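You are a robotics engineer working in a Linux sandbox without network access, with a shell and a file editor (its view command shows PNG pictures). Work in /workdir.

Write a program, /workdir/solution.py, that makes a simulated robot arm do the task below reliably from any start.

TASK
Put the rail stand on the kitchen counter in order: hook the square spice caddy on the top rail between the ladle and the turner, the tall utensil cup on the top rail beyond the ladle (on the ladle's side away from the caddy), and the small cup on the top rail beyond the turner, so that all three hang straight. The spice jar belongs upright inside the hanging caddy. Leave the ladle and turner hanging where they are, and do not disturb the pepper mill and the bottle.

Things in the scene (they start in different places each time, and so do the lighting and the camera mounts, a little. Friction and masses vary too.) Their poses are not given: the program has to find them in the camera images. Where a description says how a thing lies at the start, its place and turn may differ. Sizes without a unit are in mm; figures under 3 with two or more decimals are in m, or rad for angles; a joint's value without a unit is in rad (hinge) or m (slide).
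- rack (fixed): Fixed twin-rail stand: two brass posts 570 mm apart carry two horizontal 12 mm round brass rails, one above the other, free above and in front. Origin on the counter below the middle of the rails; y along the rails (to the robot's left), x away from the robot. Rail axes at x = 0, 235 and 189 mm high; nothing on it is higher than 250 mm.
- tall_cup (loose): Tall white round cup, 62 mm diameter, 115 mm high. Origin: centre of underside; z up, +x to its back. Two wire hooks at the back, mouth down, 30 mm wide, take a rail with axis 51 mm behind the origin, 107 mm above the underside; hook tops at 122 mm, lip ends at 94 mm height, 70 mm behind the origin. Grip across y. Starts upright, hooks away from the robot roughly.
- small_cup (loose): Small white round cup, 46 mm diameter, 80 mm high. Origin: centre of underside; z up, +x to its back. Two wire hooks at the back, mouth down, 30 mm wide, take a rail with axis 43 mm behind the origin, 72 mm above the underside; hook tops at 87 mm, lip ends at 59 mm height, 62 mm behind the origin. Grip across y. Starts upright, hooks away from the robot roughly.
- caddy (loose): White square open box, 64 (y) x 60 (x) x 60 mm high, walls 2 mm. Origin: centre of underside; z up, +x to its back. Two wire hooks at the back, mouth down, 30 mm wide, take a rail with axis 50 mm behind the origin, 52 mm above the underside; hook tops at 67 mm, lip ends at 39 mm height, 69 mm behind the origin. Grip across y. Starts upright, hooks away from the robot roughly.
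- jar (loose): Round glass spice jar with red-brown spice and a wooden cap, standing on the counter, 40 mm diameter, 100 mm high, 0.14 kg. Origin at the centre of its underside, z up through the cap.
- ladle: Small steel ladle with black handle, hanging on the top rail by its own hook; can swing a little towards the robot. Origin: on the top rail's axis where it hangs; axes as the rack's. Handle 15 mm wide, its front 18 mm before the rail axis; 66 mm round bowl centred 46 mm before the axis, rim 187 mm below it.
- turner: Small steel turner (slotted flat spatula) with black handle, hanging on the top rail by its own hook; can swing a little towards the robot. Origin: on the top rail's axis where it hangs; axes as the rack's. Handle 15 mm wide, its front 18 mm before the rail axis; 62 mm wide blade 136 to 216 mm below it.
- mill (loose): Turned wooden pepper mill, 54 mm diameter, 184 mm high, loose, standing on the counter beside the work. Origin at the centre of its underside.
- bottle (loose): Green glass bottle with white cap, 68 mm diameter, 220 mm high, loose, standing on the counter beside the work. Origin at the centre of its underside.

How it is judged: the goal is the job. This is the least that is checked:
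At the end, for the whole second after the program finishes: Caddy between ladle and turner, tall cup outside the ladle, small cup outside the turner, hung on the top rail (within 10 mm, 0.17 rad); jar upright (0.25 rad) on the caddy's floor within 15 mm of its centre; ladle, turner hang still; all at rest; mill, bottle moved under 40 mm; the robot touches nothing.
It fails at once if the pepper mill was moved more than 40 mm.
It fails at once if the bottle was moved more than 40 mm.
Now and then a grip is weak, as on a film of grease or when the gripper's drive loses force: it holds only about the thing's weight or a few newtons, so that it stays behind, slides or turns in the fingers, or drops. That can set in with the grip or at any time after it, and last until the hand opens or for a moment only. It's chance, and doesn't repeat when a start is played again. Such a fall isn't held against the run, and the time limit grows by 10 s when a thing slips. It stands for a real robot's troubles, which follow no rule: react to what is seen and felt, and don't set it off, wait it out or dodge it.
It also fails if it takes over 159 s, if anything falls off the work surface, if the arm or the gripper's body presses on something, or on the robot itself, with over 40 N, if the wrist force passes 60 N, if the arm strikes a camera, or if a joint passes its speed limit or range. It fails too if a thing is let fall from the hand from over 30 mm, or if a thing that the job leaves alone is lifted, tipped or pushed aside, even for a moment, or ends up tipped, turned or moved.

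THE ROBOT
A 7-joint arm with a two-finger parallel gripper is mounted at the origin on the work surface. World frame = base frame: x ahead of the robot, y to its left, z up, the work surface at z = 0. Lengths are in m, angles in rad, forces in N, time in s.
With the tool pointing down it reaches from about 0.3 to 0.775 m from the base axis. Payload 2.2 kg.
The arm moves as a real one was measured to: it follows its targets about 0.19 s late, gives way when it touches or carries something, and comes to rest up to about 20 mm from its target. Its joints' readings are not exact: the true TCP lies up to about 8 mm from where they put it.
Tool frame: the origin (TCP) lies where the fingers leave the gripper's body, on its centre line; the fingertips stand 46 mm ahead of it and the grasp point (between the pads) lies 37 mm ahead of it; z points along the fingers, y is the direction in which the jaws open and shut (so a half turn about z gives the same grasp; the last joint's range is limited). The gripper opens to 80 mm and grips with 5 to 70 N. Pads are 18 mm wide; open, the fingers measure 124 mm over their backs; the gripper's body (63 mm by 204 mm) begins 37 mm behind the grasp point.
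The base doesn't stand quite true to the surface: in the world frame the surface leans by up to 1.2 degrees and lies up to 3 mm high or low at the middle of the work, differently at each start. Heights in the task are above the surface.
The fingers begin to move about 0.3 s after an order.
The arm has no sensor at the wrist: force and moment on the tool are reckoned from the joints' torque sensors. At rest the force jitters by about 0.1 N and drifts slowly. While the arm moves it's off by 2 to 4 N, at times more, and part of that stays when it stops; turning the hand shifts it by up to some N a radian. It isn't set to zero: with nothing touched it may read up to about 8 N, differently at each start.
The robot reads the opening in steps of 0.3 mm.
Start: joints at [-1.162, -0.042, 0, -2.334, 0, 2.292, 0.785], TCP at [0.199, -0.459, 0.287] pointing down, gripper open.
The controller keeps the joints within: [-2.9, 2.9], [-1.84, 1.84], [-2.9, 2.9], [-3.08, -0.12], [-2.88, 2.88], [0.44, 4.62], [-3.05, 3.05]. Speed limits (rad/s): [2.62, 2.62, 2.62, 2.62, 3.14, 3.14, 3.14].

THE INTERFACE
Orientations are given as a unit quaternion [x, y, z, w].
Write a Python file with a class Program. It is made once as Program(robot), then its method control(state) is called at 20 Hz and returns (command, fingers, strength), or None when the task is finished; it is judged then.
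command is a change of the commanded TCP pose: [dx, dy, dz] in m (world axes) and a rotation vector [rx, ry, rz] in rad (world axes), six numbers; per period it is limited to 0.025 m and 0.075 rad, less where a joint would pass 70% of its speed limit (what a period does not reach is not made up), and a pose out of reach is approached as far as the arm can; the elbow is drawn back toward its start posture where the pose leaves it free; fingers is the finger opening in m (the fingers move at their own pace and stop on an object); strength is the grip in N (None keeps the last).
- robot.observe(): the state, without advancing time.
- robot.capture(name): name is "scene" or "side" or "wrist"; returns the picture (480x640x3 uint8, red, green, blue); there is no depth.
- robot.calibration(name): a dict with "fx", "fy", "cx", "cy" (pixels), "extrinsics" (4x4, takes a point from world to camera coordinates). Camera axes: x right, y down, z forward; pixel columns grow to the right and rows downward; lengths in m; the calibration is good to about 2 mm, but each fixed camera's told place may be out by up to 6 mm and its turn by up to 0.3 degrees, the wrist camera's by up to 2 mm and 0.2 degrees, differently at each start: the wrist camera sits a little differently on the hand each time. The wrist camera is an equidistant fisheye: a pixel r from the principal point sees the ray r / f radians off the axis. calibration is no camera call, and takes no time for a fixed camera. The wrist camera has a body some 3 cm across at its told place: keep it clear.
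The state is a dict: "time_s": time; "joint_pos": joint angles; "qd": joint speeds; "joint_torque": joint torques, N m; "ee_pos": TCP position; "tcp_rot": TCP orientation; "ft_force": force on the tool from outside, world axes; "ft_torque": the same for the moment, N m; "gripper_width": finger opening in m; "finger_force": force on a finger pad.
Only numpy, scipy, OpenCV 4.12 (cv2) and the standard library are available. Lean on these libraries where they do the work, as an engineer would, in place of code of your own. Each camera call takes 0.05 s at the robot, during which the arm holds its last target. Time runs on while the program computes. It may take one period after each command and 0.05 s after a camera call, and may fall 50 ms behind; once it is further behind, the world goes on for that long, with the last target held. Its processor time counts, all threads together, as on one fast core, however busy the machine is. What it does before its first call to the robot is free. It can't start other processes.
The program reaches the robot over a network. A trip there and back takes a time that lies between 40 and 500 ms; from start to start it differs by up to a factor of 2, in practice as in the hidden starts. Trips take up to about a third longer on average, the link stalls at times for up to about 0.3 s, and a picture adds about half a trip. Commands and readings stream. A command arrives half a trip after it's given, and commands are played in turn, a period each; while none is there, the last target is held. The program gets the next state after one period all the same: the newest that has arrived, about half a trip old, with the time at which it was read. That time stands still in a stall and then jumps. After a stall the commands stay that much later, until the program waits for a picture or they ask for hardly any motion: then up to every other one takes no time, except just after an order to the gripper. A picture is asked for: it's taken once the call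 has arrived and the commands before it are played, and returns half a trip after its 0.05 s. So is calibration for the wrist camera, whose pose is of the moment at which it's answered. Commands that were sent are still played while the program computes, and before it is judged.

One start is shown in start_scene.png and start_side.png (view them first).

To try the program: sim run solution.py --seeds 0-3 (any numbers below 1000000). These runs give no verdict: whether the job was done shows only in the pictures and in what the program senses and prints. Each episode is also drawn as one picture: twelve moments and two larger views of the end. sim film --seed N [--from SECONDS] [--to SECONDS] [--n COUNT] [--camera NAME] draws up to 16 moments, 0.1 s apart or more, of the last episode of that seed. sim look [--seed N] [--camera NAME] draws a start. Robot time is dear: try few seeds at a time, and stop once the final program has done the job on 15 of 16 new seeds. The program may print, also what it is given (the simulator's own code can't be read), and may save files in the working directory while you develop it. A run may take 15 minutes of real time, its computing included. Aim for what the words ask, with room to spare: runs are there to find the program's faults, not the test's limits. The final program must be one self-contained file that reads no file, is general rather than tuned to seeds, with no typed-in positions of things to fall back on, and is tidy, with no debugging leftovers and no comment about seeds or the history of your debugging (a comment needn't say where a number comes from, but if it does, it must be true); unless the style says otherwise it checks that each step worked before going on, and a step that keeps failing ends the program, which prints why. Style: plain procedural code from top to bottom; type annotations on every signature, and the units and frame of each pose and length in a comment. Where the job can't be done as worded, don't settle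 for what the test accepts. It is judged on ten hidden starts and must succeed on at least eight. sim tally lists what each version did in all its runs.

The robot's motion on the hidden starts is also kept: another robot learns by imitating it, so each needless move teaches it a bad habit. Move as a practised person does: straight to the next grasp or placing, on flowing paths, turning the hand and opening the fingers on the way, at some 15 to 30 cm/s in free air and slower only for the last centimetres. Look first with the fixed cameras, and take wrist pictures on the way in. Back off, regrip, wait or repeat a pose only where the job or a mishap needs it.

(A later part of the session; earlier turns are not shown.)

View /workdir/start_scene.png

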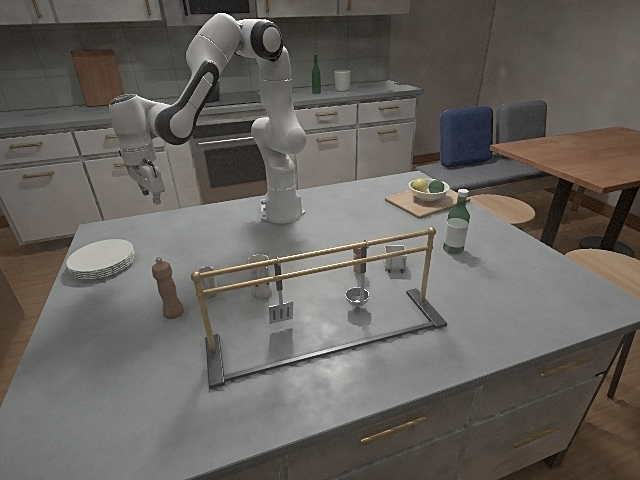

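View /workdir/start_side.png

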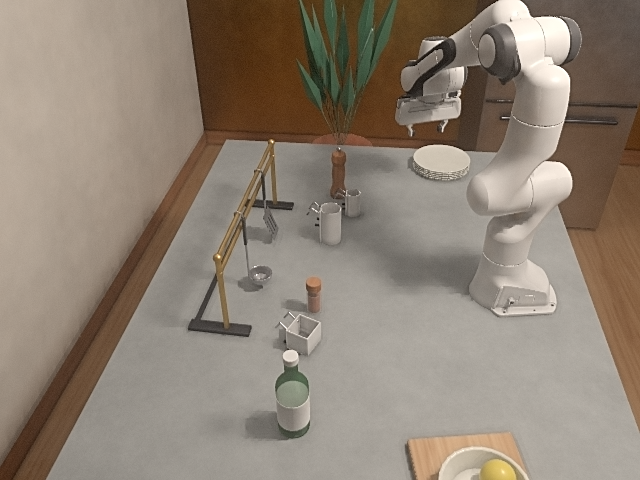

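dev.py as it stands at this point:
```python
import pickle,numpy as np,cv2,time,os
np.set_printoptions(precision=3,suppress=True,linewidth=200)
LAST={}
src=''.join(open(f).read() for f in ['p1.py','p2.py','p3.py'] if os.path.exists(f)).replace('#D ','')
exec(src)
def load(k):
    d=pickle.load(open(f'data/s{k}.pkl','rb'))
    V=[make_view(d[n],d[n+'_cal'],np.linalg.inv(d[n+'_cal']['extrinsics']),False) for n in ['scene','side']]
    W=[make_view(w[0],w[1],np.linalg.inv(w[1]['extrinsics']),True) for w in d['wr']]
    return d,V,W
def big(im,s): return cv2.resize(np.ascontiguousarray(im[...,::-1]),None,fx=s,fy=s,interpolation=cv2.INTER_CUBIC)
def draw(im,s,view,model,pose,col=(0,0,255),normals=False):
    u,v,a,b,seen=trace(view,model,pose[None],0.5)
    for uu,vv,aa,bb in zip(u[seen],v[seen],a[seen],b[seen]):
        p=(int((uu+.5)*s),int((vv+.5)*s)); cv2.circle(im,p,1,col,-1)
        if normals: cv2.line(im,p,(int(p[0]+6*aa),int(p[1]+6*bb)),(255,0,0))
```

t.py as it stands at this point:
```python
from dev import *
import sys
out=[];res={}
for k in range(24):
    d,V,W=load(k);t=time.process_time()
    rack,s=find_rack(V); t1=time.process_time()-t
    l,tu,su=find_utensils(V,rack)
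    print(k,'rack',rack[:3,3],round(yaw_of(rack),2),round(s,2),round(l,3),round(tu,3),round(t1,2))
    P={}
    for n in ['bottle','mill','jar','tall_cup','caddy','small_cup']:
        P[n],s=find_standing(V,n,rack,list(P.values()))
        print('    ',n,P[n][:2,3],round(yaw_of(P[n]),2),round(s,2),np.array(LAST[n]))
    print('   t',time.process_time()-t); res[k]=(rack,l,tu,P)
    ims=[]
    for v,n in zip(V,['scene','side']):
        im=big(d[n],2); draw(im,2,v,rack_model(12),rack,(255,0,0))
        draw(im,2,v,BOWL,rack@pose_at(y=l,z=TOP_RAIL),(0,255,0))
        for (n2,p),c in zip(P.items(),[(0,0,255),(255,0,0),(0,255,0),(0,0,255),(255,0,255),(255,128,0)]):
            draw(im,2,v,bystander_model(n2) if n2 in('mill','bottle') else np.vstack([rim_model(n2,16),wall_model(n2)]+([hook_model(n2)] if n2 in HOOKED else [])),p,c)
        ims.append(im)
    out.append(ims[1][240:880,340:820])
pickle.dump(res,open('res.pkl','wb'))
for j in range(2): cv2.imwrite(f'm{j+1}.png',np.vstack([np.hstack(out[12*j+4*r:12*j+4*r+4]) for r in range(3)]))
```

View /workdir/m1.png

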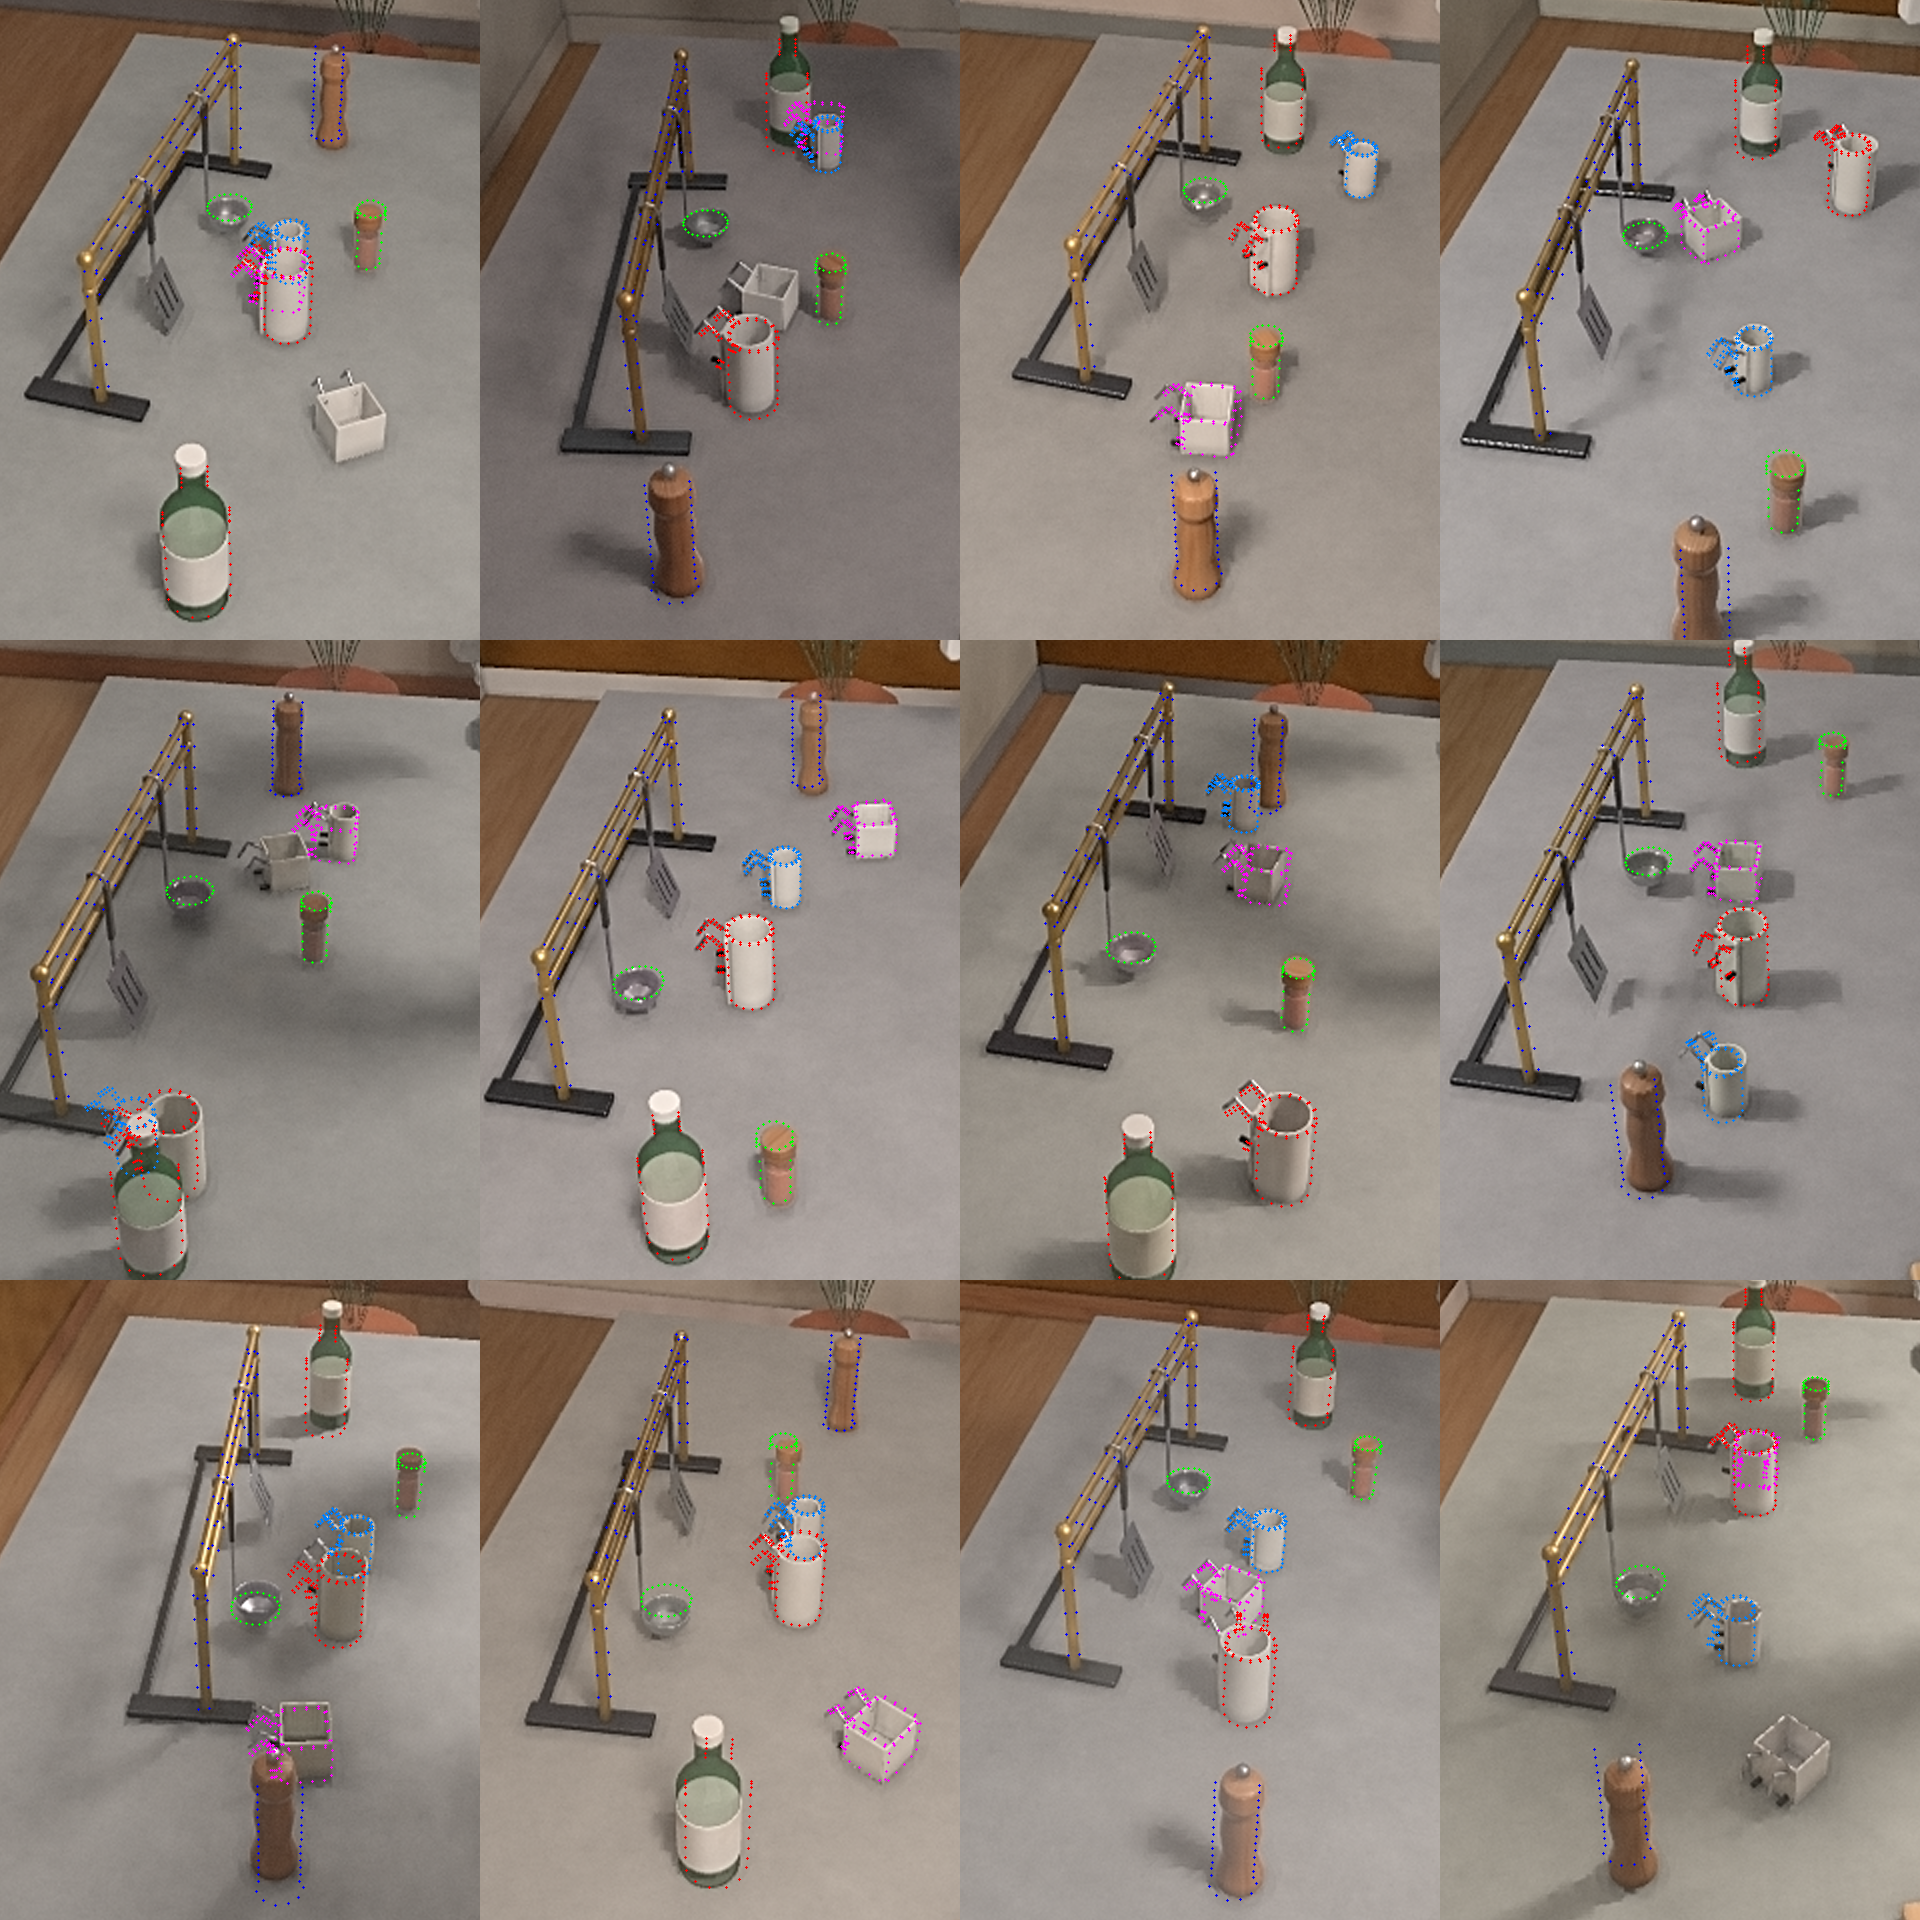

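```bash
cd /workdir; cat > t.py <<'E'
from dev import *
res=pickle.load(open('res.pkl','rb'))
res[0][3]['caddy']=pose_at(.40,.23,0,-1.0);res[1][3]['caddy']=pose_at(.495,.02,0,-.1);res[4][3]['caddy']=pose_at(.52,-.19,0,.4);res[4][3]['small_cup']=pose_at(.446,-.265,0,0)
fits={n:[] for n in HOOKED+('jar',)};ims=[]
for k in range(6):
    d,V,W=load(k)
    for n in fits:
        p0=res[k][3][n]
        for i,w in enumerate(W):
            u,v=to_pixels(w,*apply(np.linalg.inv(w.camera),p0[:3,3]+[0,0,HEIGHT[n]]))
            if not(90<u<560 and 70<v<320): continue
            m=rim_model(n,32)
            p,s=scan([w],m,p0,3.,x=span(.03,.003),y=span(.03,.003),yaw=span(.3 if n=='caddy' else 0,.1))
            ex=dict(yaw=.03) if n=='caddy' else {}
            p,s=polish([w],m,p,2.,x=.002,y=.002,z=.004,**ex)
            p,s=polish([w],m,p,1.,x=.001,y=.001,z=.002,**ex)
            s2=0
            if n in HOOKED: p,s2=scan([w],hook_model(n),p,1.,yaw=span(.7 if n!='caddy' else 0,.01))
            print(k,n,i,(p[:3,3]-p0[:3,3])*1000,round(p[2,3]*1000,1),round(yaw_of(p)-yaw_of(p0),2),round(s,2),round(s2,2))
            if s>.45: fits[n].append((w,p))
            im=big(d['wr'][i][0],3);draw(im,3,w,np.vstack([m,wall_model(n)]+([hook_model(n)] if n in HOOKED else [])),p)
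            ims.append(cv2.getRectSubPix(im,(384,480),(u*3,v*3-70)))
ims=ims[:20]
cv2.imwrite('m1.png',np.vstack([np.hstack(ims[5*r:5*r+5]) for r in range(4)]))
for n in HOOKED:
    o=[]
    for y in np.arange(.009,.025,.001):
        HOOK_Y[n]=y; m=hook_model(n); o.append([y*1000]+[np.mean([scan([w],mm,p,1.,yaw=span(.1,.01))[1] for w,p in fits[n]]) for mm in (m[m[:,7]==0],m[m[:,7]!=0])])
    print(n,np.array(o).T)
E
export OMP_NUM_THREADS=1 OPENBLAS_NUM_THREADS=1; python3 t.py
```

View /workdir/m1.png

```text
0 tall_cup 1 [ 17.269 -11.567  -0.259] 3.1 0.08 0.75 0.33
0 small_cup 0 [ 13.382 -11.557  -6.797] -3.4 0.08 0.89 0.27
0 small_cup 2 [ 14.707 -19.868  -6.617] -3.2 0.13 0.86 0.5
0 caddy 1 [  3.578 -18.824   7.792] 7.8 0.02 0.94 0.76
0 jar 0 [ 11.187 -15.628   3.458] 6.8 0.0 0.64 0
1 tall_cup 1 [13.795  0.971  8.349] -0.4 0.06 0.88 0.34
1 small_cup 0 [10.245 -3.807  7.309] -1.4 0.07 0.85 0.44
1 caddy 1 [22.164 -8.894  4.71 ] 4.7 -0.07 0.83 0.21
1 jar 1 [ 7.793 -2.563  2.611] -6.1 0.0 0.49 0
2 tall_cup 0 [ -9.437 -15.572  -4.483] -4.0 0.08 0.91 0.42
2 small_cup 0 [ -9.261 -26.346  -7.378] -6.9 0.04 0.78 0.39
2 caddy 2 [ -1.76  -13.466  -0.399] 0.1 0.11 0.9 0.45
2 jar 1 [-2.993 -4.189  4.688] 5.2 0.0 0.56 0
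3 tall_cup 0 [ -6.438 -10.028  -4.988] -6.8 0.05 0.56 0.39
3 small_cup 1 [ 7.432 -3.777 -5.2  ] -7.0 0.15 0.82 0.63
3 caddy 2 [ 6.305 -3.475  5.282] 3.5 -0.08 0.71 0.27
3 jar 1 [ -8.379  13.347 -16.977] -18.8 0.0 0.56 0
4 small_cup 0 [ -5.64  -13.922   2.58 ] 2.6 0.08 0.89 0.67
4 caddy 0 [ 0.492 -9.441  4.85 ] 4.8 0.03 0.92 0.31
4 caddy 2 [  6.217 -13.27    4.195] 4.2 0.03 0.78 0.33
4 jar 1 [12.974 -8.791 -2.024] 1.2 0.0 0.67 0
5 tall_cup 1 [10.917 -1.827  1.349] -0.7 -0.04 0.85 0.34
5 small_cup 0 [ 2.858 -8.602 -5.494] -7.6 0.02 0.87 0.44
5 caddy 0 [  5.484 -11.898  -1.137] -3.2 -0.06 0.85 0.33
tall_cup [[ 9.    10.    11.    12.    13.    14.    15.    16.    17.    18.    19.    20.    21.    22.    23.    24.   ]
 [ 0.187  0.226  0.269  0.318  0.34   0.363  0.388  0.437  0.426  0.411  0.409  0.374  0.322  0.311  0.276  0.225]
 [ 0.062  0.125  0.136  0.189  0.332  0.35   0.364  0.375  0.372  0.318  0.304  0.33   0.351  0.348  0.293  0.125]]
small_cup [[ 9.    10.    11.    12.    13.    14.    15.    16.    17.    18.    19.    20.    21.    22.    23.    24.   ]
 [ 0.281  0.349  0.357  0.421  0.419  0.355  0.387  0.311  0.296  0.276  0.21   0.186  0.164  0.145  0.135  0.109]
 [ 0.448  0.473  0.569  0.677  0.641  0.492  0.542  0.426  0.302  0.254  0.131  0.213  0.139  0.039  0.019  0.023]]
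caddy [[ 9.    10.    11.    12.    13.    14.    15.    16.    17.    18.    19.    20.    21.    22.    23.    24.   ]
 [ 0.099  0.112  0.121  0.163  0.207  0.228  0.251  0.263  0.288  0.342  0.346  0.432  0.405  0.395  0.372  0.313]
 [ 0.18   0.18   0.198  0.229  0.207  0.234  0.304  0.317  0.413  0.451  0.445  0.487  0.477  0.438  0.454  0.415]]
```

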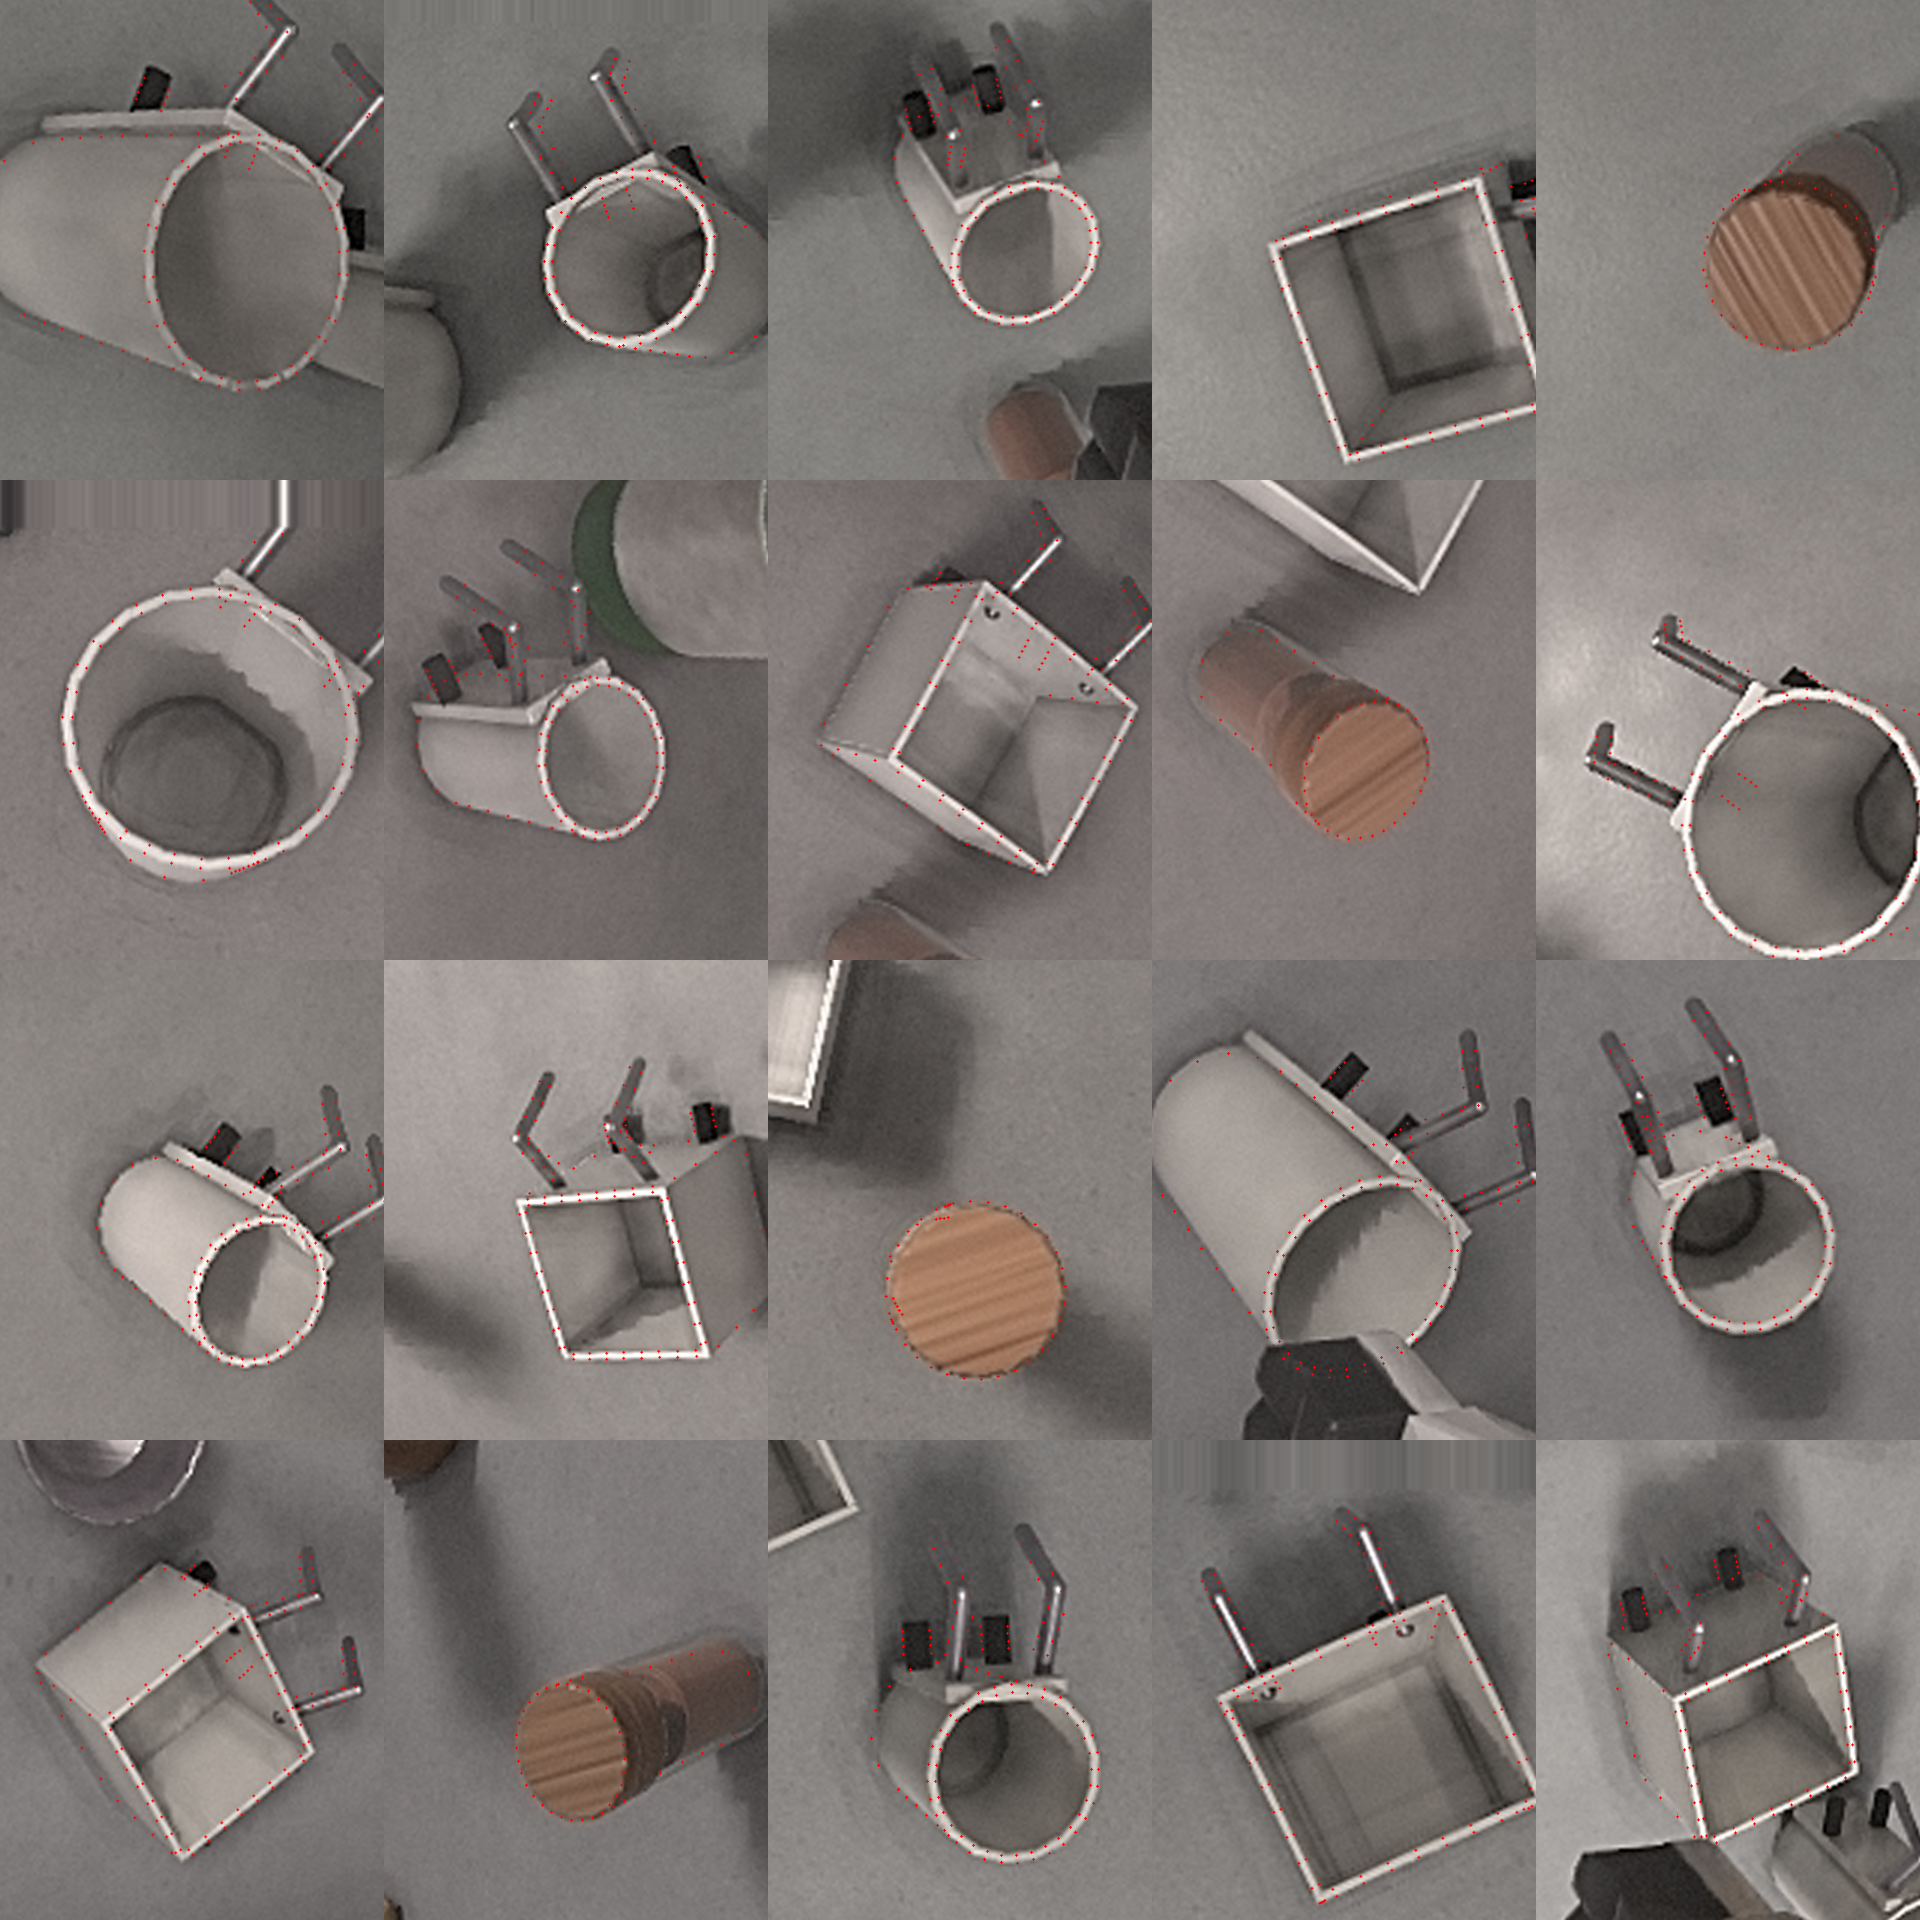

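```bash
cd /workdir; cat > t.py <<'E'
from dev import *
res=pickle.load(open('res.pkl','rb'))
ims=[]
for k,n in [(0,'bottle'),(5,'bottle'),(2,'mill'),(1,'mill'),(5,'jar')]:
  d,V,W=load(k); p=res[k][3][n]
  col=[]
  for v,c in zip(V,['scene','side']):
    # resample on the upright plane through the axis, facing the camera
    r=p[:3,3]-v.camera[:3,3]; s=np.array([r[1],-r[0],0]);s/=np.linalg.norm(s)
    a,z=np.meshgrid(np.arange(-192,192)/2500,np.arange(680,-100,-1)/2500)
    P=p[:3,3]+a[...,None]*s+z[...,None]*[0,0,1]
    u,w=to_pixels(v,*np.moveaxis(apply(np.linalg.inv(v.camera),P),-1,0))
    im=cv2.remap(d[c][...,::-1].copy(),u.astype('f4'),w.astype('f4'),cv2.INTER_CUBIC)
    for zz in range(0,260,20): cv2.line(im,(0,680-int(zz*2.5)),(30,680-int(zz*2.5)),(0,0,255));cv2.putText(im,str(zz),(32,684-int(zz*2.5)),0,.5,(0,0,255))
    for x in range(-60,61,10): cv2.line(im,(192+int(x*2.5),760),(192+int(x*2.5),780),(0,0,255))
    col.append(im)
  ims.append(np.vstack(col))
cv2.imwrite('m1.png',np.hstack(ims))
ims=[]
for k in (14,15,6): 
    d,V,W=load(k); ims.append(np.hstack([big(d['scene'],1.5),big(d['side'],1.5)]))
cv2.imwrite('m2.png',np.vstack(ims))
E
python3 t.py
```

View /workdir/m1.png

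View /workdir/m2.png

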